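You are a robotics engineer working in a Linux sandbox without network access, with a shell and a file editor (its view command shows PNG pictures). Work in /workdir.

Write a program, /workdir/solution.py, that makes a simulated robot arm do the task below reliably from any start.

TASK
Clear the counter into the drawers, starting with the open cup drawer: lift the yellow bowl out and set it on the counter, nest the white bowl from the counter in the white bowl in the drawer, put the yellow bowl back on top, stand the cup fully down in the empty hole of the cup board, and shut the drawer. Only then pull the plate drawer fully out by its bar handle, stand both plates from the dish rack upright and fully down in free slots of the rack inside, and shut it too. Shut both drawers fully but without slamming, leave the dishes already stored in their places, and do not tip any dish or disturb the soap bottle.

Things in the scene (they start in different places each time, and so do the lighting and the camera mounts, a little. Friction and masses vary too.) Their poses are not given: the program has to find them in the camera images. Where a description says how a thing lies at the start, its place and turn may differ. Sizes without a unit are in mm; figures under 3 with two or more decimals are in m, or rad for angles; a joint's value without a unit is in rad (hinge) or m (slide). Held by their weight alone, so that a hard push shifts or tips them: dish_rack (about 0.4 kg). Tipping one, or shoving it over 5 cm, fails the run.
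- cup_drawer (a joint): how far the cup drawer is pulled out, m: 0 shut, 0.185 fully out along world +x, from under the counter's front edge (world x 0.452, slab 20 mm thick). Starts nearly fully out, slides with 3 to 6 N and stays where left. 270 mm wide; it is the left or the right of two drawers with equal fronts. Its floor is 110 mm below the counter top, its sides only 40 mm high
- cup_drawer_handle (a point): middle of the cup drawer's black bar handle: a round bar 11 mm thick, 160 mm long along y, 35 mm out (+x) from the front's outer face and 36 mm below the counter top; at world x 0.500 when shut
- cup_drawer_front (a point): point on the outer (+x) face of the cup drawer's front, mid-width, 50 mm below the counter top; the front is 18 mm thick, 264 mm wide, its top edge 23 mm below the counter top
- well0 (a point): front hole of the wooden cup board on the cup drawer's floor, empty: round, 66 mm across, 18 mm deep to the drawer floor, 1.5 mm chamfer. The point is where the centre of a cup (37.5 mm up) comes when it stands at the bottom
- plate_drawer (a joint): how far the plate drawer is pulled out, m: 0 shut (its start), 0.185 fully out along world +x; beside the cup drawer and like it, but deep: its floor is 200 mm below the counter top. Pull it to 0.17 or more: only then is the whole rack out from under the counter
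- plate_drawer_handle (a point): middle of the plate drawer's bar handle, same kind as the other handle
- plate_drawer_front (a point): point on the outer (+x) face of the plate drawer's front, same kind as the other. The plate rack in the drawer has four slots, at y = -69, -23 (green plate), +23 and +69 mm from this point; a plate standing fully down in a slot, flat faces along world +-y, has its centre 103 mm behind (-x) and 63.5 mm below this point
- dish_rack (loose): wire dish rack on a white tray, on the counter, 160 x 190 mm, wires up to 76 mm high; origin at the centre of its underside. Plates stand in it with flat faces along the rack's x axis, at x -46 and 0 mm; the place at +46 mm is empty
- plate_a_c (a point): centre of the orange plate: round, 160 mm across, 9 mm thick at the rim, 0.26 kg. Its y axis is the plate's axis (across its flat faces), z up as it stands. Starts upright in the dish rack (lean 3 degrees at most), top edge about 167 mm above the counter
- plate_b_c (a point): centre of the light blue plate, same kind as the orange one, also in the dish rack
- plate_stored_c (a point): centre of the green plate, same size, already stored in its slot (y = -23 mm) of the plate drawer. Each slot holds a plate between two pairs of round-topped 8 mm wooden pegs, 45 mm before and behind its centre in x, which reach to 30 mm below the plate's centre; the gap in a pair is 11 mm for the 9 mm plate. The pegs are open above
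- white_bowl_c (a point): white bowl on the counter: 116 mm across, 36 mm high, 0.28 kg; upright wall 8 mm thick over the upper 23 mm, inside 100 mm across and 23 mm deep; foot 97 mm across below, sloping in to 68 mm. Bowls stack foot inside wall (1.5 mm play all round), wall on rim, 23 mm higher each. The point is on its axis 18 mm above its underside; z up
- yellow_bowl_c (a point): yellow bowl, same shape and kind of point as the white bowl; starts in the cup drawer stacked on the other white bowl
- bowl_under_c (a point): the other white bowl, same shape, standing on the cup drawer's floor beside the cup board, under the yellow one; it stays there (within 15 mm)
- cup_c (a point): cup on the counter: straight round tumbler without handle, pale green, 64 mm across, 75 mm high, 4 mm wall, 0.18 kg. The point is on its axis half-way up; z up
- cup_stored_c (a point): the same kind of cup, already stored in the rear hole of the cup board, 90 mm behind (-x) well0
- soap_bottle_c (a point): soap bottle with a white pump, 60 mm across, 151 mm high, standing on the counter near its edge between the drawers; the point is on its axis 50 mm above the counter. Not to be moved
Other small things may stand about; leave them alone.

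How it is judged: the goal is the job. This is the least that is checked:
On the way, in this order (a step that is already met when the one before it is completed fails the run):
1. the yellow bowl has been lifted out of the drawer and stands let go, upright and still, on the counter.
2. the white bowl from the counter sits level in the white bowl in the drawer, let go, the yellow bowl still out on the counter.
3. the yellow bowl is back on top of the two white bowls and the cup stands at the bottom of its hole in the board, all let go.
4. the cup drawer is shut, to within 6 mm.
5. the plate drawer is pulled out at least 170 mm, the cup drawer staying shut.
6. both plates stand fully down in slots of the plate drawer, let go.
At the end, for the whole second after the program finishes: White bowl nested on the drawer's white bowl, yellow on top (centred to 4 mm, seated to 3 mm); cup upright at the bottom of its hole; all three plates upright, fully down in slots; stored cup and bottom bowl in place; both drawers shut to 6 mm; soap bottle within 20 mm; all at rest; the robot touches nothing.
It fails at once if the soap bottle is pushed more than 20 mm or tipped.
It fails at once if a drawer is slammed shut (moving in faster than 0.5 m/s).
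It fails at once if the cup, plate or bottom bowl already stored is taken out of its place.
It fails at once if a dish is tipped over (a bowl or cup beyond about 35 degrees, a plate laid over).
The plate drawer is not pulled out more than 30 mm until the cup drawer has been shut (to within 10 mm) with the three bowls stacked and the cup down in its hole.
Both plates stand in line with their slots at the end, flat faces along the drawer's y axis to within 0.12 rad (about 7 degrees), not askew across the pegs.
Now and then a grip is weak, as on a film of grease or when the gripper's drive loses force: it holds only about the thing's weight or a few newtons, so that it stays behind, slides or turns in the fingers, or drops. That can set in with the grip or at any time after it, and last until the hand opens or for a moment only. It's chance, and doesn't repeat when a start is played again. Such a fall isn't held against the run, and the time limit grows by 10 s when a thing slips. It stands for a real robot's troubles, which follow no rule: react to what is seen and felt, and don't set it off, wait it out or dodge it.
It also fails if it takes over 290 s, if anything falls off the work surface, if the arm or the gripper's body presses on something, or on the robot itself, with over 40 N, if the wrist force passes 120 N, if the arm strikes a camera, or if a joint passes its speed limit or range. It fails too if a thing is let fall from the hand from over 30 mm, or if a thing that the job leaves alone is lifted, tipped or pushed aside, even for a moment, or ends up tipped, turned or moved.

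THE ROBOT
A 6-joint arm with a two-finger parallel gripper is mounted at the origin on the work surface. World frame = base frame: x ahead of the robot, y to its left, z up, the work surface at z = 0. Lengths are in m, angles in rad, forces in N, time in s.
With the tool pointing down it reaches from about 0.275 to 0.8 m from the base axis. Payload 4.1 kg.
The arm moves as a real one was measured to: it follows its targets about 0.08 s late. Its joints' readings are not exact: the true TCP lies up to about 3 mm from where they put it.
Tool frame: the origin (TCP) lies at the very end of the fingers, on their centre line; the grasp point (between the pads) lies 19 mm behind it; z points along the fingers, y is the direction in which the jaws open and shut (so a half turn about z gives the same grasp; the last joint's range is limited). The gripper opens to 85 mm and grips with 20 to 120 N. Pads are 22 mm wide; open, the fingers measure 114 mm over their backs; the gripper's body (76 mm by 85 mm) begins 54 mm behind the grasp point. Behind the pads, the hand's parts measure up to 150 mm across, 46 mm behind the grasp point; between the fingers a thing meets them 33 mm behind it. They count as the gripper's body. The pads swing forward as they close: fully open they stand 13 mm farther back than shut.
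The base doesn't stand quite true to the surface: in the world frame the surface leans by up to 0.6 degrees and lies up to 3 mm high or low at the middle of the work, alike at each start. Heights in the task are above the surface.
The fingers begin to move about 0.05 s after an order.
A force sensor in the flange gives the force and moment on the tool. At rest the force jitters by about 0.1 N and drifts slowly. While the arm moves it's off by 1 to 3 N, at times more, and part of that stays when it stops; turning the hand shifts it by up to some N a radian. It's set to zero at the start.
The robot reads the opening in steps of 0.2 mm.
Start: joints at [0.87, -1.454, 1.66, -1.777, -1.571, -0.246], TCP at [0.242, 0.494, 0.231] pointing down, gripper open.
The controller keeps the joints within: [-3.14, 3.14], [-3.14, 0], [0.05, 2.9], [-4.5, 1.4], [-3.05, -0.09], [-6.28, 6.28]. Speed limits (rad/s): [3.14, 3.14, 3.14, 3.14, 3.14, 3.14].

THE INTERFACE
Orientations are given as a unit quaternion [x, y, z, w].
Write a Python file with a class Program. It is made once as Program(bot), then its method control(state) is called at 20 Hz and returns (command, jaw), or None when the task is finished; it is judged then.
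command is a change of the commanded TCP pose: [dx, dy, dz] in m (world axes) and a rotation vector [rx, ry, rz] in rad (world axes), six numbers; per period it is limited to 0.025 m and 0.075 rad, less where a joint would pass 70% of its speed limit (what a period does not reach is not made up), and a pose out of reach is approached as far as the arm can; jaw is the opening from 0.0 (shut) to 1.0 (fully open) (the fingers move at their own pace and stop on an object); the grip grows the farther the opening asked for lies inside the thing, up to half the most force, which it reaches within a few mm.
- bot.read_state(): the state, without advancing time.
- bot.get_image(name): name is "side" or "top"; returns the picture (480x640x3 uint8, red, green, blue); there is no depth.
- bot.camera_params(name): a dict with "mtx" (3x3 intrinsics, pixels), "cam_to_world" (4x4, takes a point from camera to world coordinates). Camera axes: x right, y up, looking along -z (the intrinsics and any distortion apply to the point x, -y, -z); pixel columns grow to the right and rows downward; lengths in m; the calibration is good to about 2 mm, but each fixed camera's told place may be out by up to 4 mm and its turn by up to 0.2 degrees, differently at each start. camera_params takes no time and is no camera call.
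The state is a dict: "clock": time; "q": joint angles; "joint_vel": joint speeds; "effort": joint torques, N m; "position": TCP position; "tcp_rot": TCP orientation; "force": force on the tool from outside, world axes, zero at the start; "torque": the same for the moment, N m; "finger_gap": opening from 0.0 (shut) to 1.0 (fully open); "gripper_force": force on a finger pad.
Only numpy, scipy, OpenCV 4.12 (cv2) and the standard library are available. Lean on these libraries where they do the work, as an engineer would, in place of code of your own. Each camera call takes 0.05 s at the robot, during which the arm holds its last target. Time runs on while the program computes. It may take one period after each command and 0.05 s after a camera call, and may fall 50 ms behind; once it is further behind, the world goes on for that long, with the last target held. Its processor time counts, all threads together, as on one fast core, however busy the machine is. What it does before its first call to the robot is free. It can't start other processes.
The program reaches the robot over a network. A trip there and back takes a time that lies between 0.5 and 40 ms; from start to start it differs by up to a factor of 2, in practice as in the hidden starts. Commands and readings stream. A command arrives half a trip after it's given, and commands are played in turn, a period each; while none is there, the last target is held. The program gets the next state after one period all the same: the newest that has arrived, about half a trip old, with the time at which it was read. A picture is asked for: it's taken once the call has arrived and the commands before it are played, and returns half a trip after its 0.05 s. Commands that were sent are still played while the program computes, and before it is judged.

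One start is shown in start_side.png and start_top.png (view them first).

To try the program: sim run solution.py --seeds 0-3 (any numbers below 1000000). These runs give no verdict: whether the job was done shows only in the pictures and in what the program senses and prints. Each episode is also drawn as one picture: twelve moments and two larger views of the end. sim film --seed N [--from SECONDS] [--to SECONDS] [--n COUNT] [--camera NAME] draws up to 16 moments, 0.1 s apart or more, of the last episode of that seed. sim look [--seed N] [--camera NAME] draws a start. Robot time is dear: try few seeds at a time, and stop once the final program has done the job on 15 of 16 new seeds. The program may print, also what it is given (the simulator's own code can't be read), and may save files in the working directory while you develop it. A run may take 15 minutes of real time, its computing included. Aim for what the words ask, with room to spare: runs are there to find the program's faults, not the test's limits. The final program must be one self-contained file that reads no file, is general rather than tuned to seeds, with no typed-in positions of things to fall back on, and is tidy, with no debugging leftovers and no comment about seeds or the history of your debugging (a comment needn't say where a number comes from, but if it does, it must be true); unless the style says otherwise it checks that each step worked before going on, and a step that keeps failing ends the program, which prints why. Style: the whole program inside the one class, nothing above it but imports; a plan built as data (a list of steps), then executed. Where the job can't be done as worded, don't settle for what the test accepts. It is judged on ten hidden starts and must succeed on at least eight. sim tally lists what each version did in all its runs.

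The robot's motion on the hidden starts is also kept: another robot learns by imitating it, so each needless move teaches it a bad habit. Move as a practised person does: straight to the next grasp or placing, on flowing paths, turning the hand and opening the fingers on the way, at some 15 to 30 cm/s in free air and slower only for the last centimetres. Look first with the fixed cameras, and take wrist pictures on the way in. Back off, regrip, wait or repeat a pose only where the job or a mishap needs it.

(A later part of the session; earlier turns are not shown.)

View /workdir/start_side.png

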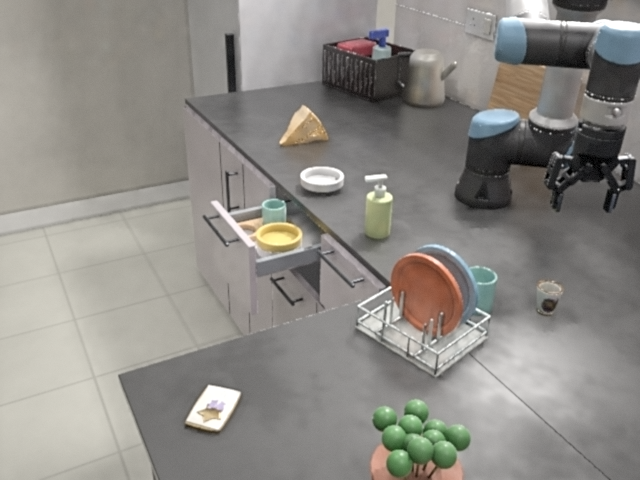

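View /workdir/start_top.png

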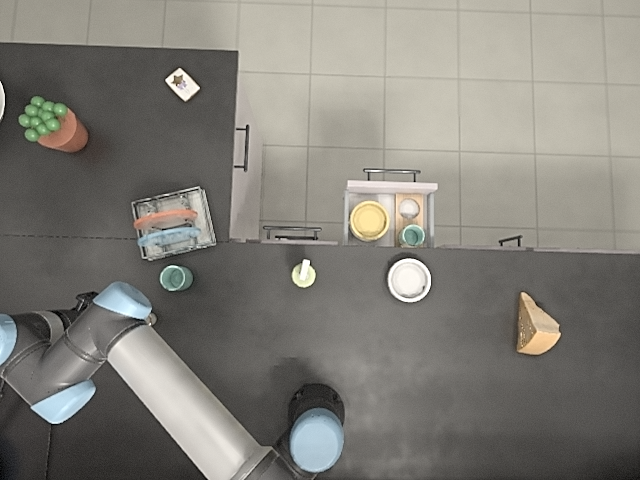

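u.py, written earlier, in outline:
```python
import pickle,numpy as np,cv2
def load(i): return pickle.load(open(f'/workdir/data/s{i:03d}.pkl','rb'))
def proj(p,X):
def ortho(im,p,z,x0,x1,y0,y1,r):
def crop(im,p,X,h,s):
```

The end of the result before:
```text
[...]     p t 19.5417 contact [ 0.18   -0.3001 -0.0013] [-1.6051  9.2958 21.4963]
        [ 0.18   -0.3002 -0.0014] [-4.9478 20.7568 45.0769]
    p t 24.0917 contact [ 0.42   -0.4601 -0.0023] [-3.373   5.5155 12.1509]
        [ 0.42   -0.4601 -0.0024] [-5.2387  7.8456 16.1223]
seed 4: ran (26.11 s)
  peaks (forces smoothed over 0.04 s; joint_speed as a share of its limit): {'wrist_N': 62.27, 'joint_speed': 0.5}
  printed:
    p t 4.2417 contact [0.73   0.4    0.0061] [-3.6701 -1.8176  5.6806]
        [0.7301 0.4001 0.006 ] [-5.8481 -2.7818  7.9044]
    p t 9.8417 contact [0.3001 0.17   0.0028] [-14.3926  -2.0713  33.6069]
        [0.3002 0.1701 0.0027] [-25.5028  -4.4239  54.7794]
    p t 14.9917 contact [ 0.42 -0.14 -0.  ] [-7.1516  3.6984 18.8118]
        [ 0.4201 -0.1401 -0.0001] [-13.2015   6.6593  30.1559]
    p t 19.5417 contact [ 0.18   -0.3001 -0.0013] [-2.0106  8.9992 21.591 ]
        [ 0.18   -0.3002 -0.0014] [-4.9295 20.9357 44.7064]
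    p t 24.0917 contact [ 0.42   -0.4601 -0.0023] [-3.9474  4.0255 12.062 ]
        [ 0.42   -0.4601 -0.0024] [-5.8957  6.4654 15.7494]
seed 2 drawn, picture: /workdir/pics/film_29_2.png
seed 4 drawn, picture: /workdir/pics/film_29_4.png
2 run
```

```bash
cd /workdir; cat > a2.py <<'E'
from u import *
np.set_printoptions(precision=4,suppress=True,linewidth=200)
A=np.array([(.73,.4,6.2),(.3,.17,3.0),(.42,-.14,.1),(.18,-.3,-1.15),(.42,-.46,-2.2)]);X=np.c_[np.ones(5),A[:,:2]];c=np.linalg.lstsq(X,A[:,2])[0];print(c,X@c-A[:,2])
D=pickle.load(open('data/exp1.pkl','rb'));L=D['log']
g=lambda k:np.array([l[2][k] for l in L]);t=g('clock');T=[l[0] for l in L];F=g('force');M=g('torque')
for a,b in((46.6,47.2),(47.7,48.5),(49.6,50.5),(50.85,51.05),(51.4,51.5),(58.05,58.25),(58.5,58.8)):
    k=(t>a)&(t<b);print(a,F[k].mean(0),M[k].mean(0))
R=[]
for n,p,s,im in D['pics'][1:]:
    R.append(np.vstack([im['top'][130:400,200:520],im['side'][100:370,170:490]]))
R.append(R[0]*0)
cv2.imwrite('pics/z.png',cv2.convertScaleAbs(np.vstack([np.hstack(R[:4]),np.hstack(R[4:8])]))[...,::-1])
E
python3 a2.py
```

View /workdir/pics/z.png

```text
[0.8954 2.1541 8.9174] [-0.1652  0.0576  0.4517 -0.2421 -0.1019]
46.6 [-1.1628 -1.0693 -0.2184] [ 0.0351 -0.08   -0.0205]
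47.7 [ 2.9457 -1.1873 -2.5911] [-0.0376 -1.0619  0.0007]
49.6 [ 1.8029 -1.1543 -1.6919] [-0.0799 -0.7288 -0.0029]
50.85 [ 27.9875  -4.5557 -21.0343] [-1.0408 -7.7055  0.0376]
51.4 [-0.7901 -0.9717  0.6037] [-0.0016 -0.1368 -0.0239]
58.05 [-21.5913   0.5533  16.3693] [0.0953 6.0517 0.1801]
58.5 [-0.0221  0.6887 -0.3551] [-0.0044 -0.4215  0.0082]
```

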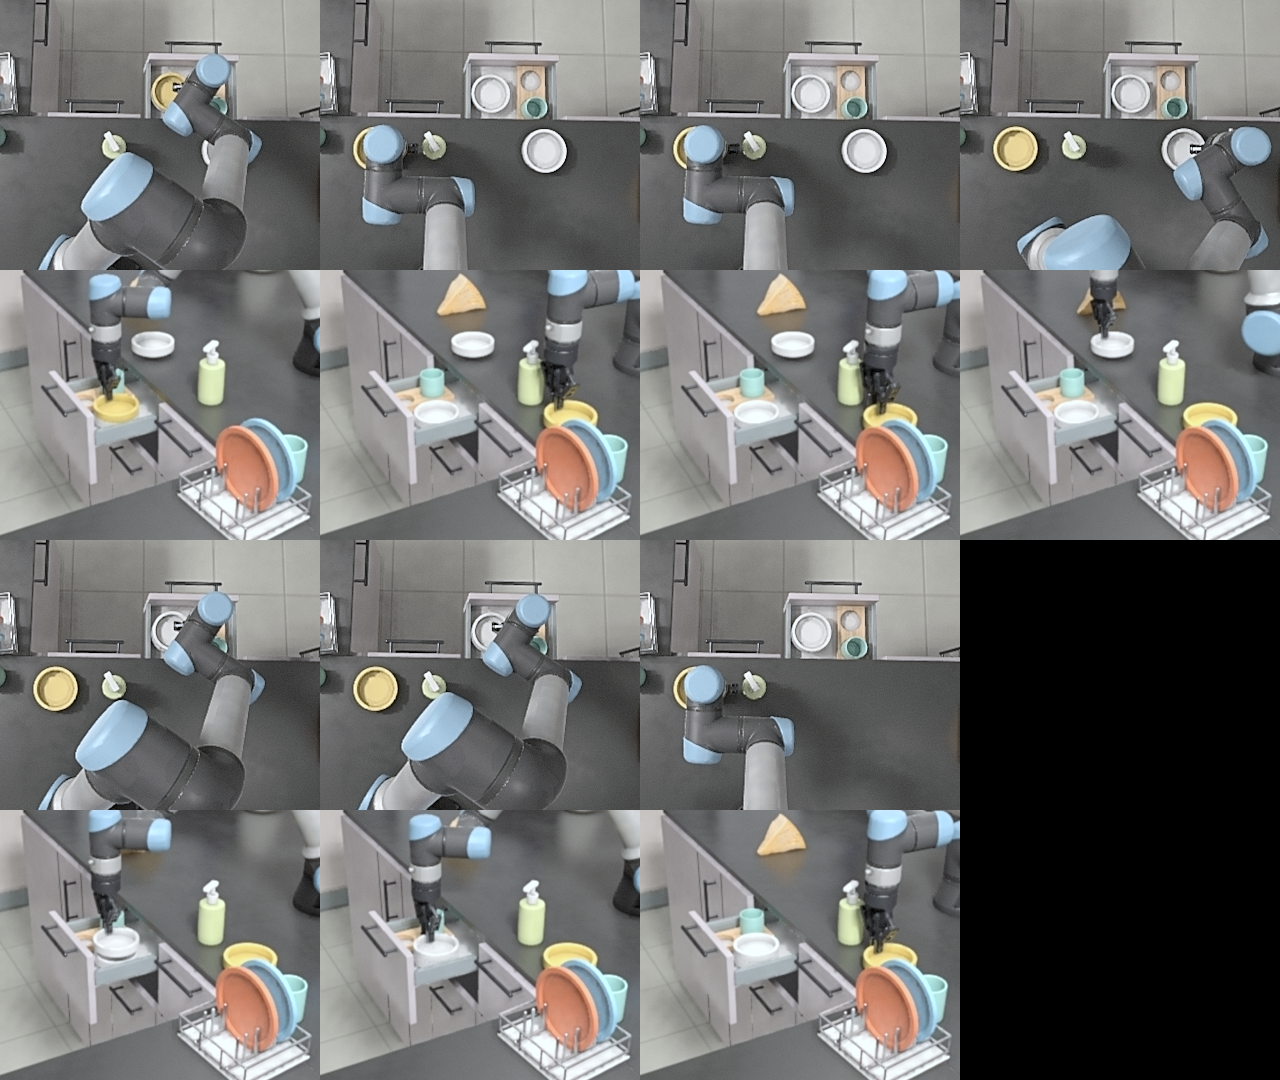

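```bash
cd /workdir; cat > part_head.py <<'E'
import cv2
import numpy as np
from scipy.ndimage import gaussian_filter1d, map_coordinates
from scipy.optimize import least_squares
from scipy.spatial import ConvexHull
from scipy.spatial.transform import Rotation


class Program:
    """Clears bowls, cup and plates into the two drawers.

    All work is planned in the counter's frame. The fixed cameras find the things by fitting their known
    shapes to outlines; placings are finished by touch. Each step of the plan is a generator that sets
    self.pose once per period and raises Mishap when it has not worked.
    """

    class Mishap(Exception):
        """A step did not work."""

    PLAN = [
        ("set_aside", "yellow"),
        ("stack_bowl", "white"),
        ("stack_bowl", "yellow"),
        ("stand_cup", "cup"),
        ("shut_drawer", "cup drawer"),
        ("pull_drawer", "plate drawer"),
        ("stand_plate", "orange"),
        ("stand_plate", "blue"),
        ("shut_drawer", "plate drawer"),
        ("withdraw", "plate drawer"),
    ]
    TRIES = 5

    # The robot, and how the counter lies under it (measured by touching it at five places).
    DT = 0.05
    OPENING = 0.085
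    SENSOR_TO_TCP = 0.275
    COUNTER_LEAN, COUNTER_HEIGHT = (0.0089, -0.0022, 0.0), 0.0009
    SPEED, NEAR_SPEED, FEEL_SPEED, TOUCH_SPEED, ACCELERATION = 0.28, 0.08, 0.04, 0.012, 0.8
    SIDE_MARGIN, TOP_MARGIN = 0.018, 0.022

    # Furniture and dishes, m.
    EDGE_X = 0.452
    BAR_SHUT_X, BAR_Z, BAR_RADIUS, BAR_OUT = 0.500, -0.036, 0.0055, 0.035
    TRAVEL, DRAWER_WIDTH, FRONT_TOP, FRONT_T = 0.185, 0.270, -0.023, 0.018
    CUP_FLOOR = -0.110
    BOWL_R, BOWL_WALL_R, BOWL_H, BOWL_STEP = 0.058, 0.054, 0.036, 0.023
    CUP_R, CUP_H = 0.032, 0.075
    WELL_R, WELL_DEPTH, WELL_PITCH = 0.033, 0.018, 0.090
    SOAP_R, SOAP_H = 0.030, 0.151
    PLATE_R, PLATE_T = 0.080, 0.009
    RACK_PLATE_Z, SLOT_PLATE_Z, SLOT_BEHIND, SLOT_PITCH = 0.087, -0.1135, 0.103, 0.046
    SLOTS = {"orange": 1, "blue": 2}  # pitches from the green plate, along +y

    # Search regions (x0, x1, y0, y1).
    COUNTER = (0.18, 0.45, -0.52, 0.55)
    DRAWERS = (0.455, 0.66, -0.42, 0.28)
    RACK_SIDE = (0.35, 0.78, 0.22, 0.62)

    # Per kind of dish: its height, how far the fingertips reach down it, the opening to approach it with,
    # its thickness between the pads, how far it sinks into its place, and how far below the TCP it meets that.
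    GRIPS = {
        "bowl": dict(height=0.036, depth=0.017, opening=0.034, thickness=0.008, sink=0.013, lever=0.012),
        "cup": dict(height=0.075, depth=0.036, opening=0.085, thickness=0.064, sink=0.018, lever=0.039),
        "plate": dict(height=0.160, depth=0.030, opening=0.032, thickness=0.009, sink=0.038, lever=0.090),
    }
    KINDS = {"yellow": "bowl", "white": "bowl", "under": "bowl", "cup": "cup", "stored cup": "cup",
             "orange": "plate", "blue": "plate", "green": "plate"}

    # Per colour: OpenCV hue range, least saturation, and the RGB weights that make it stand out.
    COLOURS = {
        "yellow": ((19, 29), 70, (0.5, 0.5, -1.0)),
        "soap": ((30, 48), 35, (0.0, 1.0, -1.0)),
        "green": ((50, 80), 30, (-0.7, 1.0, -0.3)),
        "cup": ((68, 92), 35, (-1.0, 1.0, 0.0)),
        "orange": ((2, 12), 45, (1.0, -1.0, 0.0)),
        "blue": ((94, 108), 35, (-1.0, 0.0, 1.0)),
        "wood": ((10, 18), 50, (1.0, 0.0, -1.0)),
        "white": (None, None, (0.3, 0.4, 0.3)),
    }

    def __init__(self, bot):
        self.bot = bot
        self.state = bot.read_state()
        self.lean = Rotation.from_rotvec(self.COUNTER_LEAN)
        self.cams = {}
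        for name in ("top", "side"):
            params = bot.camera_params(name)
            pose = np.array(params["cam_to_world"], float)
            pose[:3, :3] = self.lean.inv().as_matrix() @ pose[:3, :3]
            pose[:3, 3] = self.on_counter(pose[:3, 3])
            self.cams[name] = (np.array(params["mtx"], float), pose)
        self.images = {}

        self.sent_rotation = self.lean.inv() * Rotation.from_quat(self.state["tcp_rot"])
        self.sent_position = self.position
        across = self.sent_rotation.apply((1, 0, 0))
        self.pose = np.array([*self.position, np.arctan2(across[1], across[0]), 0.0, self.OPENING])
        self.wrenches = []

        self.dishes = {}  # name: (x, y, level of its underside, yaw)
        self.bars = {}  # drawer: xy of the middle of its handle
        self.soap = self.well = self.rack = self.clutter = None
        self.held = None
        self.slipped = False
        self.script = self.execute()

    def control(self, state):
        self.state = state
        self.wrenches = self.wrenches[-7:] + [np.append(state["force"], state["torque"])]
        if next(self.script, "finished") == "finished":
            return None
        rotation = self.orientation(*self.pose[3:5])
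        command = self.lean.apply([self.pose[:3] - self.sent_position,
                                   (rotation * self.sent_rotation.inv()).as_rotvec()])
        self.sent_position, self.sent_rotation = self.pose[:3].copy(), rotation
        return command.ravel(), float(np.clip(self.pose[5] / self.OPENING, 0, 1))

E
cat > part_plan.py <<'E'
    # ------------------------------------------------------------------ the plan

    def execute(self):
        try:
            self.survey()
            for step, name in self.PLAN:
                yield from getattr(self, step)(name)
        except self.Mishap as why:
            print(f"Stopped: {why}.")
            return
        print("Done.")

    def set_aside(self, name):
        yield from self.transfer(name, lambda: (*self.free_spot(name), 0.0, 0.0), sink=0.0)

    def stack_bowl(self, name):
        below = "under" if name == "white" else "white"
        yield from self.transfer(name, lambda: self.dishes[below] * (1, 1, 1, 0) + (0, 0, self.BOWL_STEP, 0))

    def stand_cup(self, name):
        yield from self.transfer(name, lambda: (*self.well, self.CUP_FLOOR, 0.0))

    def stand_plate(self, name):
        yield from self.transfer(name, lambda: self.dishes["green"] + (0, self.SLOTS[name] * self.SLOT_PITCH, 0, 0))

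    def shut_drawer(self, drawer):
        """Push the drawer shut with the side of the closed fingers against its handle."""
        bar = self.bars[drawer]
        reach = self.BAR_RADIUS + 0.011
        y = np.clip(self.pose[1], bar[1] - 0.03, bar[1] + 0.03)
        ready = np.array([bar[0] + reach + 0.035, y, self.BAR_Z - 0.014, self.nearest_yaw(0), 0, 0])
        path = self.route(ready, rise=0.045, drop=0.03) + [ready - (0.028, 0, 0, 0, 0, 0)]
        yield from self.travel(path, slow_end=0.01, end_speed=self.FEEL_SPEED)
        short = yield from self.slide(self.BAR_SHUT_X + reach, -1)
        bar[0] = self.BAR_SHUT_X + max(short, 0)
        if abs(short) > 0.004:
            raise self.Mishap(f"the {drawer} stopped {short * 1000:.0f} mm short of shut")

    def pull_drawer(self, drawer):
        """Take the handle with one finger behind it, the wrist leaning clear of the counter, and pull."""
        bar, tilt, depth = self.bars[drawer], 0.26, 0.012
        fingers = depth * np.array([-np.sin(tilt), 0, -np.cos(tilt), 0, 0, 0])
        grasp = np.array([*bar, self.BAR_Z, self.nearest_yaw(np.pi / 2), tilt, 0.028]) + fingers
        ready = grasp - fingers * 0.06 / depth
        yield from self.travel(self.route(ready, rise=0.0, drop=0.0, first=self.shifted(dx=0.025, dz=0.04)) + [grasp],
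                               slow_end=0.025)
        yield from self.grip(2 * self.BAR_RADIUS)
        out = self.BAR_SHUT_X + self.TRAVEL
        short = yield from self.slide(out + fingers[0], +1)
        bar[0] = out - max(short, 0)
        yield from self.let_go(0.028)
        if abs(short) > 0.008:
            raise self.Mishap(f"the {drawer} stopped {short * 1000:.0f} mm short of fully out")

    def withdraw(self, _):
        yield from self.travel([self.shifted(dx=0.03, dz=0.01), self.shifted(dx=0.05, dz=0.08)])
        yield from self.wait(0.3)

    # ------------------------------------------------------------------ handling

    def transfer(self, name, place, sink=None):
        """Take a dish to place(), which is asked once the dish is in hand and the scene seen afresh."""
        grip = self.GRIPS[self.KINDS[name]]
        sink = grip["sink"] if sink is None else sink
        grasp = self.choose_grasp(name)
        yield from self.travel(self.route(grasp, rise=0.05, drop=grip["depth"] + 0.035), slow_end=grip["depth"])
        yield from self.grip(grip["thickness"], glance=name)
        self.held = name
        target = np.array(place(), float)
        goal = self.hand_pose(name, target, 0.0 if self.KINDS[name] == "bowl" else self.nearest_yaw(target[3]), 0.0)
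        hover = goal + (0, 0, sink + 0.008, 0, 0, 0)
        path = self.route(hover, rise=grip["sink"] + 0.04, drop=0.045)
        yield from self.travel(path, slow_end=0.02, end_speed=self.FEEL_SPEED)
        high = yield from self.seat(goal, sink)
        self.dishes[name] = target + (*(self.position - goal[:3])[:2], 0, 0)
        yield from self.let_go(min(grip["thickness"] + 0.018, grip["opening"]))
        self.note("placed", name, high, self.dishes[name] - target)
        if abs(high) > 0.004:
            raise self.Mishap(f"the {name} stands {high * 1000:.0f} mm high")

    def hand_pose(self, name, dish, yaw, gap):
        """Where the hand is when it holds a dish that stands at (x, y, level)."""
        kind = self.KINDS[name]
        grip = self.GRIPS[kind]
        xy = dish[:2] - (self.BOWL_WALL_R * self.jaw_axis(yaw) if kind == "bowl" else 0)
        return np.array([*xy, dish[2] + grip["height"] - grip["depth"], yaw, 0.0, gap])

    def choose_grasp(self, name):
        """The grasp that needs the least turning among those with room for the hand."""
        dish, kind = self.dishes[name], self.KINDS[name]
        if kind == "plate":
            yaws = [self.nearest_yaw(dish[3])]
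        else:
            yaws = np.arange(-12, 13) * np.pi / 12
        poses = np.array([self.hand_pose(name, dish, yaw, self.GRIPS[kind]["opening"]) for yaw in yaws])
        room = self.room(poses, self.obstacles(but=name))
        return poses[np.argmax(np.minimum(room, 0.012) - 0.003 * np.abs(yaws))]

    def free_spot(self, name):
        """A clear place on the counter for a bowl, handy for the drawer and for the white bowl."""
        spots = np.mgrid[0.29:self.EDGE_X - self.BOWL_R:0.015, -0.42:0.42:0.015].reshape(2, -1).T
        obstacles = self.obstacles(but=name)
        hands = np.array([self.hand_pose(name, np.append(spot, 0), 0.0, 0.034) for spot in spots])
        standing = obstacles[obstacles[:, 5] > 0.001]
        room = np.minimum(self.distances(spots, standing).min(1) - self.BOWL_R, self.room(hands, obstacles))
        white = self.dishes["white"][:2]
        room = np.minimum(room, np.linalg.norm(spots - white + (0, 0.07), axis=1) - self.BOWL_R - 0.03)
        stack = self.dishes["under"][:2]
        behind_soap = (spots[:, 1] - self.soap[1]) * (stack[1] - self.soap[1]) < 0
        way = 3 * np.linalg.norm(spots - stack, axis=1) + np.linalg.norm(spots - white, axis=1) + 0.2 * behind_soap
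        best = np.argmin(way + 50 * np.maximum(0.03 - room, 0))
        if room[best] < 0.01:
            raise self.Mishap("there is no room on the counter for the bowl")
        return spots[best]

    def grip(self, thickness, glance=None):
        """Close the fingers, taking a picture while they move, and check what they hold."""
        self.pose = self.shifted(gap=0.0)
        yield
        if glance:
            self.glance(glance)
        gaps = []
        while len(gaps) < 20:
            gaps.append(self.gap)
            if len(gaps) > 2 and abs(gaps[-1] - gaps[-2]) < 0.0003 and self.gap < thickness + 0.006:
                break
            yield
        self.note("grip", self.gap, self.state["gripper_force"])
        if abs(self.gap - thickness) > 0.004:
            raise self.Mishap(f"the fingers closed to {self.gap * 1000:.0f} mm on {thickness * 1000:.0f} mm")

    def let_go(self, gap):
        self.pose = self.shifted(gap=gap)
        self.held = None
        for _ in range(12):
            yield
            if self.gap > gap - 0.008:
                break

    def check_hold(self):
        if self.held and self.gap < self.GRIPS[self.KINDS[self.held]]["thickness"] - 0.005:
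            name, self.held = self.held, None
            raise self.Mishap(f"the {name} slipped out of the hand")

    def seat(self, goal, sink):
        """Lower the held dish into its place by touch; returns how far above goal it comes to rest."""
        kind = self.KINDS[self.held]
        lever = self.SENSOR_TO_TCP + self.GRIPS[kind]["lever"]
        axis = np.append(self.BOWL_WALL_R * self.jaw_axis(goal[3]) if kind == "bowl" else (0, 0), 0)
        rest = np.mean(self.wrenches[-3:], 0)
        for attempt in range(8):
            heights = []
            while True:
                self.check_hold()
                force, moment = np.split(self.wrenches[-1] - rest, 2)
                moment = moment - np.cross(axis, force)
                high = self.position[2] - goal[2]
                heights.append(high if force[2] > 4 else np.inf)
                if force[2] > 4 and (high < 0.002 or not sink) or high < -0.008:
                    self.pose = self.shifted(dz=0.7 * (self.position[2] - self.pose[2]))
                    return high
                if len(heights) > 6 and max(heights[-6:]) - high < 0.0004:
                    break
                sideways = np.array([-moment[1], moment[0]]) / lever
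                size = np.linalg.norm(sideways) + 1e-9
                give = sideways / size * np.clip(0.00009 * (size - 0.4), 0, 0.0008)
                if not sink or kind == "cup" and high > sink - 0.003:
                    give *= 0
                if force[2] > 4:
                    lead = self.position[2] - self.pose[2]
                    dz = np.clip(0.00002 * (force[2] - 12), -0.0003, 0.0006) + max(lead - 0.0015, 0)
                else:
                    dz = -self.DT * np.clip(3 * (self.pose[2] - goal[2]), self.TOUCH_SPEED, self.FEEL_SPEED)
                self.pose = self.shifted(*give, dz)
                yield
            if high < 0.004:
                return high
            force, moment = np.split(np.mean(self.wrenches[-4:], 0) - rest, 2)
            moment = moment - np.cross(axis, force)
            contact = np.array([-moment[1] - lever * force[0], moment[0] - lever * force[1]]) / force[2]
            self.note("stall", high, contact, force, self.position[:2] - goal[:2])
            step = -0.0022 * contact / np.linalg.norm(contact)
            if kind == "plate":
                step = np.array([0, goal[1] - self.pose[1] + 0.004 * (attempt // 2 + 1) * (-1) ** attempt])
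            yield from self.follow([self.shifted(dz=0.003)])
            yield from self.follow([self.shifted(*step)])
            yield from self.wait(0.1)
        return high

    def slide(self, end, direction):
        """Move a drawer along x until it meets its stop; returns how far short of end that is."""
        rest = np.mean(self.wrenches[-4:], 0)[0]
        start = self.pose[0]
        while True:
            left = direction * (end - self.position[0])
            if -direction * (self.wrenches[-1][0] - rest) > 13 or left < -0.012:
                self.pose = self.shifted(dx=0.7 * (self.position[0] - self.pose[0]))
                self.note("slide", left)
                return left
            ahead = direction * (end - self.pose[0])
            speed = min(0.18, self.FEEL_SPEED + 3 * abs(self.pose[0] - start), max(4 * ahead, self.TOUCH_SPEED))
            self.pose = self.shifted(dx=direction * speed * self.DT)
            yield

    def note(self, *a):
        pass

    # ------------------------------------------------------------------ the scene

    def sure(self, what, found, least):
        value, seen = found
        if seen < least:
            raise self.Mishap(f"the {what} cannot be found")
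        return value

    def survey(self):
        """Find everything, before the arm moves."""
        self.snap("top", "side")
        self.align_top_camera()
        lower = self.CUP_FLOOR + self.BOWL_STEP
        stack = self.sure("yellow bowl", self.find_bowl("yellow", lower, self.DRAWERS), 0.4)
        white = self.sure("white bowl", self.find_bowl("white", 0.0, self.COUNTER), 0.4)
        cup = self.sure("cup", self.find_cup(0.0, self.COUNTER), 0.4)
        self.soap = self.sure("soap bottle", self.find_soap(self.COUNTER), 0.1)
        stored, _ = self.find_cup(self.CUP_FLOOR, self.DRAWERS)
        self.well = self.sure("empty hole", self.find_well(self.around(stored + (self.WELL_PITCH, 0), 0.03)), 0.2)
        self.dishes = {
            "yellow": np.array([*stack, lower, 0]),
            "under": np.array([*stack, self.CUP_FLOOR, 0]),
            "white": np.array([*white, 0, 0]),
            "cup": np.array([*cup, 0, 0]),
            "stored cup": np.array([*(self.well - (self.WELL_PITCH, 0)), self.CUP_FLOOR, 0]),
        }
        middle, out = (stack[1] + self.well[1]) / 2, self.BAR_SHUT_X + self.TRAVEL
        bar = self.sure("cup drawer's handle", self.find_bar((out - 0.04, out + 0.008, middle - 0.04, middle + 0.04)), 0.1)
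        beside = [self.find_bar((self.BAR_SHUT_X - 0.005, self.BAR_SHUT_X + 0.005, y - 0.03, y + 0.03))
                  for y in bar[1] + (self.DRAWER_WIDTH + 0.01) * np.array([-1, 1])]
        self.note("bars", beside)
        other = self.sure("plate drawer's handle", max(beside, key=lambda found: found[1]), 0.1)
        self.bars = {"cup drawer": bar, "plate drawer": np.array([self.BAR_SHUT_X, other[1]])}

        self.align_side_camera([(self.cup_shape(cup, 0), "cup"), (self.bowl_shape(stack, lower), "yellow"),
                                (self.cylinder(self.soap, self.SOAP_R, 0, 0.1), "soap")])
        for name in self.SLOTS:
            plate = self.sure(f"{name} plate", self.find_plate(name, self.RACK_PLATE_Z, self.RACK_SIDE,
                                                               np.arange(-1.5, 1.6, 0.1)), 0.15)
            self.dishes[name] = self.standing(plate, self.RACK_PLATE_Z)
        self.rack = max((self.dishes[name] for name in self.SLOTS), key=lambda plate: plate[0]).copy()
        self.clutter = self.find_clutter()
        self.note("survey", self.dishes, self.well, self.soap, self.bars, len(self.clutter))

    def standing(self, plate, z):
        """A fitted plate as (x, y, level, yaw): xy lies under the gripped edge, and yaw along the plate."""
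        x, y, _, axis, lean = plate
        top = 0.8 * self.PLATE_R * np.sin(lean)
        return np.array([x + top * np.cos(axis), y + top * np.sin(axis), z - self.PLATE_R, axis - np.pi / 2])

    @staticmethod
    def around(xy, reach):
        return xy[0] - reach, xy[0] + reach, xy[1] - reach, xy[1] + reach

    def find_clutter(self):
        """Unlisted things on the counter, as (x, y, height): where both cameras see something on it."""
        cells = np.mgrid[0.15:0.44:0.012, -0.68:0.62:0.012].reshape(2, -1).T
        levels = np.arange(0.015, 0.13, 0.015)
        points = np.concatenate([np.repeat(cells[:, None], len(levels), 1),
                                 np.broadcast_to(levels[:, None], (len(cells), len(levels), 1))], -1)
        filled = True
        for cam, image in self.images.items():
            picture = cv2.convertScaleAbs(image)
            change = picture.astype(np.float32) - cv2.medianBlur(picture, 91)
            odd = (change.max(2) > 35) | (np.ptp(change, axis=2) > 20)
            filled = filled & (self.sample(odd.astype(np.float32), self.project(cam, points)) > 0.5)
        height = np.cumprod(filled, 1).sum(1) * 0.015
        known = self.obstacles()
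        new = (height > 0.02) & (self.distances(cells, known[known[:, 5] > 0.001]).min(1) > 0.03)
        return np.column_stack([cells, height + 0.015])[new]

    def glance(self, taking):
        """One top picture, to bring up to date what the arm does not hide."""
        self.snap("top")
        if self.KINDS[taking] == "plate":
            if "green" not in self.dishes:
                bar = self.bars["plate drawer"]
                slot = bar - (self.BAR_OUT + self.SLOT_BEHIND, self.SLOT_PITCH / 2)
                self.note("green", slot, self.find_plate("green", self.SLOT_PLATE_Z, self.around(slot, 0.04),
                          np.pi / 2 + np.array([-0.03, 0, 0.03]), ("top",)), self.find_bar(self.around(bar, 0.015)))
                self.dishes["green"] = np.array([*slot, self.SLOT_PLATE_Z - self.PLATE_R, 0])
            return
        for name in ("yellow", "white", "under"):
            x, y, level, _ = self.dishes[name]
            xy, seen = self.fit(lambda p: self.bowl_shape(p, level), (x, y), (0.01, 0.01), "yellow" if name == "yellow" else "white")
            self.note("see", name, xy - (x, y), seen)
        xy, seen = self.find_well(self.around(self.well, 0.015))
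        self.note("see well", xy - self.well, seen)

E
python3 - <<'E'
s=open('part_mot.py').read()
a=s.index('    @property');
s=s[:a]+'''    def on_counter(self, point):
        return self.lean.inv().apply(np.asarray(point, float) - (0, 0, self.COUNTER_HEIGHT))

    @property
    def position(self):
        return self.on_counter(self.state["position"])

    @property
    def gap(self):
        return self.state["finger_gap"] * self.OPENING

    def shifted(self, dx=0.0, dy=0.0, dz=0.0, gap=None):
        pose = self.pose + (dx, dy, dz, 0, 0, 0)
        pose[5] = pose[5] if gap is None else gap
        return pose

    def wait(self, seconds):
        for _ in range(round(seconds / self.DT)):
            yield

    def trajectory(self, waypoints, slow_end, end_speed):
        """Poses, one per period, along the waypoints with their corners rounded."""
        def resample(path):
            steps = np.diff(path, axis=0) * (1, 1, 1, 0.21, 0.21, 0.01)
            run = np.append(0, np.cumsum(np.linalg.norm(steps, axis=1) + 1e-9))
            s, ds = np.linspace(0, run[-1], max(8, round(run[-1] / 0.002)), retstep=True)
            return np.column_stack([np.interp(s, run, column) for column in path.T]), s, ds

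        path, s, ds = resample(np.vstack([self.pose, *waypoints]))
        sigma = min(0.022 / ds, len(s) / 5)
        pad = int(4 * sigma) + 1
        padded = np.pad(path, ((pad, pad), (0, 0)), "reflect", reflect_type="odd")
        path, s, ds = resample(gaussian_filter1d(padded, sigma, axis=0)[pad:-pad])

        bend = np.linalg.norm(np.gradient(np.gradient(path[:, :3], ds, axis=0), ds, axis=0), axis=1)
        v2 = np.minimum(self.SPEED ** 2, 1.3 * self.ACCELERATION / (bend + 1e-6))
        v2 = np.minimum(v2, np.interp(s[-1] - s, (slow_end / 2, slow_end + 1e-6, slow_end + 0.05),
                                      (max(end_speed, 0.06) ** 2, self.NEAR_SPEED ** 2, self.SPEED ** 2))) \\
            if slow_end else v2
        v2[[0, -1]] = 0, end_speed ** 2
        ramp = 2 * self.ACCELERATION * s
        v2 = np.minimum.accumulate(v2 - ramp) + ramp
        v = np.sqrt(np.abs(np.minimum.accumulate((v2 + ramp)[::-1])[::-1] - ramp))
        clock = np.append(0, np.cumsum(2 * ds / (v[1:] + v[:-1])))
        ticks = np.linspace(0, clock[-1], int(np.ceil(clock[-1] / self.DT)) + 1)[1:]
        return np.column_stack([np.interp(ticks, clock, column) for column in path.T])

    def follow(self, waypoints):
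        for self.pose in self.trajectory(waypoints, 0.0, 0.0):
            yield

    def travel(self, waypoints, slow_end=0.0, end_speed=0.0):
        """Move through free air, stopping if the load is lost or the hand meets something."""
        for pose in self.trajectory(waypoints, slow_end, end_speed):
            self.check_hold()
            self.pose = pose
            yield

    # ------------------------------------------------------------------ keeping clear

    def obstacles(self, but=None):
        """Everything to keep clear of, as upright capsules (ax, ay, bx, by, radius, top)."""
        def capsule(centre, yaw, half, radius, top):
            along = half * np.array([np.cos(yaw), np.sin(yaw)])
            return (*(centre[:2] - along), *(centre[:2] + along), radius, top)

        left = max(bar[1] for bar in self.bars.values()) + self.DRAWER_WIDTH / 2 + 0.03
        found = [capsule(np.array([self.EDGE_X - 1, 0]), np.pi / 2, 2, 1, 0.0),
                 capsule(np.array([0, left + 1]), 0, 2, 1, 0.0),
                 capsule(self.soap, 0, 0, self.SOAP_R, 0.11),
                 capsule(self.soap, 0, 0, self.SOAP_R + 0.012, self.SOAP_H)]
        for bar in self.bars.values():
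            front = bar - (self.BAR_OUT + self.FRONT_T / 2, 0)
            found.append(capsule(front, np.pi / 2, self.DRAWER_WIDTH / 2, self.FRONT_T / 2, self.FRONT_TOP))
            found.append(capsule(bar, np.pi / 2, 0.08, self.BAR_RADIUS, self.BAR_Z + self.BAR_RADIUS))
        for offset in (-0.06, -0.02, 0.02, 0.06):
            found.append(capsule(self.rack[:2] + offset * self.jaw_axis(self.rack[3]), self.rack[3], 0.082, 0.022, 0.076))
        for name, dish in self.dishes.items():
            kind = self.KINDS[name]
            top = dish[2] + self.GRIPS[kind]["height"]
            if name in (but, self.held) or dish[2] < 0 and self.bars[self.drawer_of(name)][0] < self.BAR_SHUT_X + 0.02:
                continue
            if kind == "plate":
                found += [capsule(dish, dish[3], half, self.PLATE_T / 2, top - down)
                          for half, down in ((0.045, 0.0), (0.065, 0.014), (0.078, 0.034))]
            else:
                found.append(capsule(dish, 0, 0, self.BOWL_R if kind == "bowl" else self.CUP_R, top))
        if self.clutter is not None:
            found += [(x, y, x, y, 0.01, top) for x, y, top in self.clutter]
        return np.array(found)

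    def drawer_of(self, name):
        return "plate drawer" if self.KINDS[name] == "plate" else "cup drawer"

    @staticmethod
    def distances(xy, obstacles):
        """Distance in plan from each point to each obstacle."""
        ax, ay, bx, by, radius, _ = obstacles.T
        dx, dy = xy[..., :1] - ax, xy[..., 1:2] - ay
        along = np.clip((dx * (bx - ax) + dy * (by - ay)) / ((bx - ax) ** 2 + (by - ay) ** 2 + 1e-12), 0, 1)
        return np.hypot(dx - along * (bx - ax), dy - along * (by - ay)) - radius

    def hand_discs(self, poses, load):
        """The hand and its load as level discs: their centres relative to the TCP, and their radii."""
        half = poses[:, 5].max() / 2 if load is None else self.GRIPS[self.KINDS[load]]["thickness"] / 2
        discs = [(0, 0, 0.07, 0.048)]
        for side in (-1, 1):
            discs += [(0, side * (half + 0.004), 0.0, 0.012), (0, side * (half + 0.012), 0.035, 0.02),
                      (0, side * 0.05, 0.065, 0.025)]
        if load:
            kind = self.KINDS[load]
            bottom = self.GRIPS[kind]["depth"] - self.GRIPS[kind]["height"]
            if kind == "plate":
                discs += [(side * along, 0, bottom + up, 0.006) for side in (-1, 1)
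                          for along, up in ((0.012, 0.0), (0.036, 0.004), (0.058, 0.016), (0.074, 0.036))]
            else:
                discs.append((0, self.BOWL_WALL_R, bottom, self.BOWL_R) if kind == "bowl" else (0, 0, bottom, self.CUP_R))
        discs = np.array(discs)
        turns = self.orientation(poses[:, 3], poses[:, 4]).as_matrix()
        return np.einsum("nij,kj->nki", turns, discs[:, :3] * (1, -1, -1)), discs[:, 3]

    def room(self, poses, obstacles):
        """Sideways room that the empty hand has at each pose."""
        offsets, radii = self.hand_discs(poses, None)
        centres = poses[:, None, :3] + offsets
        apart = self.distances(centres, obstacles) - radii[:, None]
        return np.where(centres[..., 2:] < obstacles[:, 5] + 0.005, apart, 1.0).min((1, 2))

    def route(self, goal, rise, drop, first=None):
        """Waypoints of the shortest clear arc to goal that leaves upwards by rise and comes down by drop."""
        start = self.pose if first is None else first
        line = goal - start
        length = np.linalg.norm(line[:2])
        normal = np.array([-line[1], line[0]]) / (length + 1e-9)
        obstacles = self.obstacles()
        s = np.linspace(0, 1, max(5, round(length / 0.015)))
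        obstacles = obstacles[self.distances(start[:2] + s[:, None] * line[:2], obstacles).min(0) < 0.25]
        bows = [(0.0, 1.0)] + [(width, skew) for width in (0.04, -0.04, 0.08, -0.08, 0.12, -0.12)
                               for skew in (0.6, 1.0, 1.6) if abs(width) < 0.4 * length]
        best = (np.inf, None)
        for width, skew in bows:
            poses = start + s[:, None] * line
            poses[:, :2] += width * np.sin(np.pi * s ** skew)[:, None] * normal
            offsets, radii = self.hand_discs(poses, self.held)
            apart = self.distances(poses[:, None, :2] + offsets[..., :2], obstacles) - radii[:, None]
            ends = apart[[0, -1]]
            margin = np.where(ends > 0, np.minimum(0.8 * ends, self.SIDE_MARGIN), self.SIDE_MARGIN).min(0)
            need = np.where(apart < margin, obstacles[:, 5] + self.TOP_MARGIN - offsets[..., 2:], -0.1).max((1, 2))
            need[[0, -1]] = np.maximum(need[[0, -1]], (start[2] + rise, goal[2] + drop))
            corners = ConvexHull(np.column_stack([np.append(s, (0, 1)), np.append(need, (-1, -1))])).vertices
            corners = np.sort(corners[corners < len(s)])
            poses[:, 2] = np.interp(s, s[corners], need[corners])
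            way = np.linalg.norm(np.diff(np.vstack([start, poses, goal])[:, :3], axis=0), axis=1).sum()
            cost = way + 10 * max(0.29 - np.linalg.norm(poses[:, :2], axis=1).min(), 0)
            if cost < best[0]:
                best = (cost, poses)
        return [start, *best[1], goal]

'''
open('part_mot.py','w').write(s)
s=open('part_plan.py').read()
s=s.replace("        self.clutter = self.find_clutter()","        self.clutter = self.find_clutter()")
open('part_plan.py','w').write(s)
E
cat > devtail.py <<'E'


Base = Program
class Program(Base):
    INJECT = None
    def __init__(self, bot):
        np.set_printoptions(precision=4, suppress=True, linewidth=220, legacy='1.25')
        self.L=[];self.pics=[];self.tag=''
        super().__init__(bot)
        self.key='%d'%abs(bot.camera_params('top')['cam_to_world'][0][3]*1e7);print('KEY',self.key)
    def note(self,*a):
        self.tag=' '.join(str(x) for x in a[:2] if isinstance(x,str))
        print('%.2f'%self.state['clock'],*[round(float(x),4) if isinstance(x,(float,np.floating)) else x for x in a])
    def snap(self,*n):
        super().snap(*n)
        self.pics.append((self.state['clock'],self.pose.copy(),{k:self.images[k] for k in n},{k:(v[0],v[1].copy()) for k,v in self.cams.items()}))
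    def dump(self):
        import pickle
        pics=[(t,p,{k:cv2.convertScaleAbs(v) for k,v in im.items()},c) for t,p,im,c in self.pics[:30]]
        pickle.dump(dict(log=self.L,pics=pics),open('/workdir/data/r%s.pkl'%self.key,'wb'))
    def control(self,state):
        try: r=super().control(state)
        except Exception:
            self.dump();raise
        self.L.append((self.tag,self.pose.copy(),state,self.held))
        if r is None or len(self.L)%100==0 and self.INJECT=='dump': self.dump()
        return r
E
cat > run.sh <<'E'
#!/bin/bash
# usage: run.sh seeds [tail]
cd /workdir
cat part_head.py part_plan.py part_mot.py part_vis.py | sed -e :a -e '/^\n*$/{$d;N;ba' -e '}' > full.py
cat full.py devtail.py $2 > dev.py
sim run dev.py --seeds $1 > last.log 2>&1; cat last.log >> all.log
python3 - <<'P'
import re,os
for s,k in re.findall(r'seed (\d+): (?:(?!\nseed ).)*?KEY (\d+)',open('last.log').read(),re.S):
    if os.path.exists(f'data/r{k}.pkl'): os.rename(f'data/r{k}.pkl',f'data/run{s}.pkl')
P
cat last.log
E
chmod +x run.sh
cat > mock.py <<'E'
# offline check of planning with an ideal arm (no contacts)
from u import *
import sys,time
np.set_printoptions(precision=3,suppress=True,linewidth=200,legacy='1.25')
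exec(''.join(open(f'part_{k}.py').read() for k in('head','plan','mot','vis')))
class B:
    def __init__(s,d): s.d=d
    def get_image(s,n): return s.d[n][0]
    def read_state(s): return s.d['state']
    def camera_params(s,n): return s.d[n+'_p']
tiles=[]
for i in range(int(sys.argv[1]),int(sys.argv[2])):
    P=Program(B(load(i)));t=time.process_time();P.survey();t=time.process_time()-t
    im=cv2.convertScaleAbs(P.plan_view(P.images['top'],0,(.1,.8,-.7,.65),.002)[0])
    px=lambda p:(int((p[1]+.7)/.002),int((p[0]-.1)/.002))
    for c in P.clutter: cv2.circle(im,px(c),2,(255,0,255),-1)
    out=[];tm=0;T=0
    def go(goal,rise,drop,col):
        global tm,T
        t=time.process_time();tr=P.trajectory(P.route(goal,rise,drop),.02,0);tm=max(tm,time.process_time()-t);T+=len(tr)*.05
        cv2.polylines(im,[np.array([px(p) for p in tr])],False,col);P.pose=goal.copy();out.append('%d'%(tr[:,2].max()*1e3))
    def mv(n,place):
        g=P.GRIPS[P.KINDS[n]];gr=P.choose_grasp(n);go(gr,.05,g['depth']+.035,(255,255,255));P.held=n;P.pose[5]=0
        out.append('[%s y%.2f r%d]'%(n,gr[3],1e3*P.room(gr[None],P.obstacles(n))[0]))
        tg=np.array(place());goal=P.hand_pose(n,tg,0 if P.KINDS[n]=='bowl' else P.nearest_yaw(tg[3]),0);goal[2]+=g['sink']+.008
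        go(goal,g['sink']+.04,.045,(255,0,0));P.pose[2]-=g['sink']+.008;P.pose[5]=min(g['thickness']+.018,.085);P.held=None;P.dishes[n]=tg
    mv('yellow',lambda:(*P.free_spot('yellow'),0,0));cv2.circle(im,px(P.dishes['yellow']),29,(255,255,0))
    mv('white',lambda:P.dishes['under']+(0,0,.023,0));mv('yellow',lambda:P.dishes['white']+(0,0,.023,0));mv('cup',lambda:(*P.well,-.11,0))
    P.bars['cup drawer'][0]=.5;b=P.bars['plate drawer'];b[0]=.685;P.pose=np.array([.682,b[1],-.047,np.pi/2,.26,.028])
    P.dishes['green']=np.array([.547,b[1]-.023,-.1935,0])
    for n in('orange','blue'): mv(n,lambda:P.dishes['green']+(0,.046*P.SLOTS[n],0,0))
    print(i,'t%.2f route%.3f T%.0f'%(t,tm,T),len(P.clutter),*out)
    tiles.append(im[::-1,::-1])
cv2.imwrite('pics/z.png',np.vstack([np.hstack(tiles[k:k+3]) for k in range(0,len(tiles)-2,3)][:4])[...,::-1])
E
python3 mock.py 0 24
```

View /workdir/pics/z.png

```text
0 t0.30 route0.009 T31 96 266 [yellow y0.00 r11] 115 107 [white y0.00 r77] 115 96 [yellow y0.00 r43] 115 96 [cup y0.00 r98] 87 195 [orange y1.58 r9] 227 196 [blue y1.59 r371] 228
1 t0.29 route0.008 T31 95 263 [yellow y0.26 r29] 77 70 [white y0.00 r38] 76 64 [yellow y0.00 r22] 65 104 [cup y0.00 r145] 90 195 [orange y1.35 r9] 276 195 [blue y1.35 r357] 227
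2 t0.29 route0.008 T30 92 265 [yellow y0.26 r29] 78 70 [white y0.00 r135] 66 64 [yellow y0.00 r74] 66 106 [cup y0.00 r33] 93 194 [orange y1.70 r10] 227 195 [blue y1.69 r321] 227
3 t0.29 route0.008 T33 99 264 [yellow y0.00 r13] 107 70 [white y0.00 r133] 68 65 [yellow y0.00 r31] 107 103 [cup y0.00 r87] 92 195 [orange y1.62 r9] 227 192 [blue y1.62 r294] 227
4 t0.28 route0.008 T30 91 267 [yellow y0.00 r12] 78 70 [white y0.00 r111] 67 64 [yellow y0.00 r73] 67 107 [cup y0.00 r137] 102 194 [orange y1.57 r10] 227 196 [blue y-1.57 r309] 227
5 t0.26 route0.012 T32 96 263 [yellow y0.26 r28] 115 102 [white y0.00 r69] 68 107 [yellow y0.00 r34] 115 101 [cup y0.00 r93] 90 192 [orange y1.76 r8] 263 195 [blue y1.75 r294] 227
6 t0.28 route0.009 T32 93 263 [yellow y0.00 r11] 76 70 [white y0.00 r68] 116 64 [yellow y0.00 r90] 65 103 [cup y0.00 r95] 92 194 [orange y1.53 r10] 227 195 [blue y1.52 r409] 227
7 t0.26 route0.007 T33 8 264 [yellow y0.00 r13] 78 107 [white y0.00 r83] 105 66 [yellow y0.00 r79] 67 104 [cup y0.00 r324] 92 195 [orange y1.58 r8] 227 194 [blue y1.58 r272] 227
8 t0.27 route0.008 T31 89 263 [yellow y0.26 r29] 107 70 [white y0.00 r43] 67 65 [yellow y0.00 r20] 103 104 [cup y0.00 r134] 90 194 [orange y1.42 r11] 227 195 [blue y1.42 r325] 227
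9 t0.26 route0.009 T33 92 263 [yellow y0.26 r28] 79 70 [white y0.00 r42] 76 65 [yellow y0.00 r33] 67 104 [cup y0.00 r99] 92 195 [orange y1.57 r10] 227 195 [blue y1.56 r392] 227
10 t0.27 route0.008 T33 93 263 [yellow y0.00 r12] 107 172 [white y0.00 r112] 68 65 [yellow y0.00 r36] 107 103 [cup y0.00 r21] 91 194 [orange y1.32 r11] 227 195 [blue y1.32 r418] 227
11 t0.27 route0.008 T30 91 267 [yellow y0.00 r14] 76 107 [white y0.00 r89] 116 65 [yellow y0.00 r60] 65 103 [cup y0.00 r109] 88 195 [orange y1.62 r9] 228 197 [blue y1.62 r364] 228
12 t0.27 route0.008 T30 85 265 [yellow y0.00 r12] 78 102 [white y0.00 r94] 68 65 [yellow y0.00 r29] 67 99 [cup y0.00 r154] 89 195 [orange y1.58 r11] 227 196 [blue y4.70 r403] 227
13 t0.28 route0.008 T31 93 263 [yellow y0.00 r14] 78 70 [white y0.00 r49] 76 64 [yellow y0.00 r33] 66 102 [cup y0.00 r168] 91 192 [orange y1.83 r10] 227 195 [blue y1.83 r346] 227
14 t0.28 route0.008 T30 4 267 [yellow y0.00 r13] 76 70 [white y0.00 r200] 67 65 [yellow y0.00 r142] 65 103 [cup y0.00 r119] 107 196 [orange y1.34 r9] 227 196 [blue y1.33 r332] 228
15 t0.28 route0.007 T30 87 267 [yellow y0.00 r11] 75 107 [white y0.00 r152] 68 65 [yellow y0.00 r80] 64 101 [cup y0.00 r108] 91 195 [orange y2.17 r10] 227 195 [blue y2.17 r396] 227
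16 t0.27 route0.008 T32 90 264 [yellow y0.00 r11] 76 172 [white y0.00 r122] 68 64 [yellow y0.00 r33] 65 103 [cup y0.00 r102] 91 195 [orange y1.52 r9] 301 192 [blue y1.52 r342] 227
17 t0.28 route0.008 T30 4 265 [yellow y0.26 r29] 77 70 [white y0.00 r200] 67 65 [yellow y0.00 r108] 65 103 [cup y0.00 r102] 93 195 [orange y1.73 r9] 227 196 [blue y1.73 r343] 227
18 t0.28 route0.008 T29 89 265 [yellow y0.00 r11] 76 70 [white y0.00 r119] 76 64 [yellow y0.00 r71] 64 103 [cup y0.00 r83] 107 194 [orange y1.38 r9] 228 197 [blue y1.39 r316] 228
19 t0.28 route0.008 T32 80 263 [yellow y0.00 r12] 76 102 [white y0.00 r129] 68 64 [yellow y0.00 r30] 65 104 [cup y0.00 r90] 92 194 [orange y1.58 r8] 227 192 [blue y1.60 r324] 227
20 t0.27 route0.010 T31 87 264 [yellow y0.00 r13] 76 70 [white y0.00 r47] 114 64 [yellow y0.00 r48] 65 104 [cup y0.00 r78] 92 193 [orange y1.63 r9] 227 194 [blue y1.64 r330] 227
21 t0.26 route0.008 T30 96 267 [yellow y0.00 r14] 82 70 [white y0.00 r135] 66 64 [yellow y0.00 r67] 67 104 [cup y0.00 r67] 134 194 [orange y1.55 r9] 228 197 [blue y1.56 r300] 228
22 t0.25 route0.008 T29 96 265 [yellow y0.00 r11] 76 70 [white y0.00 r48] 68 64 [yellow y0.00 r95] 65 99 [cup y0.00 r130] 90 193 [orange y1.80 r8] 227 196 [blue y1.81 r301] 228
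Traceback (most recent call last):
  File "/workdir/mock.py", line 13, in <module>
    P=Program(B(load(i)));t=time.process_time();P.survey();t=time.process_time()-t
                                                ~~~~~~~~^^
  File "<string>", line 363, in survey
  File "<string>", line 331, in sure
Program.Mishap: the blue plate cannot be found
```

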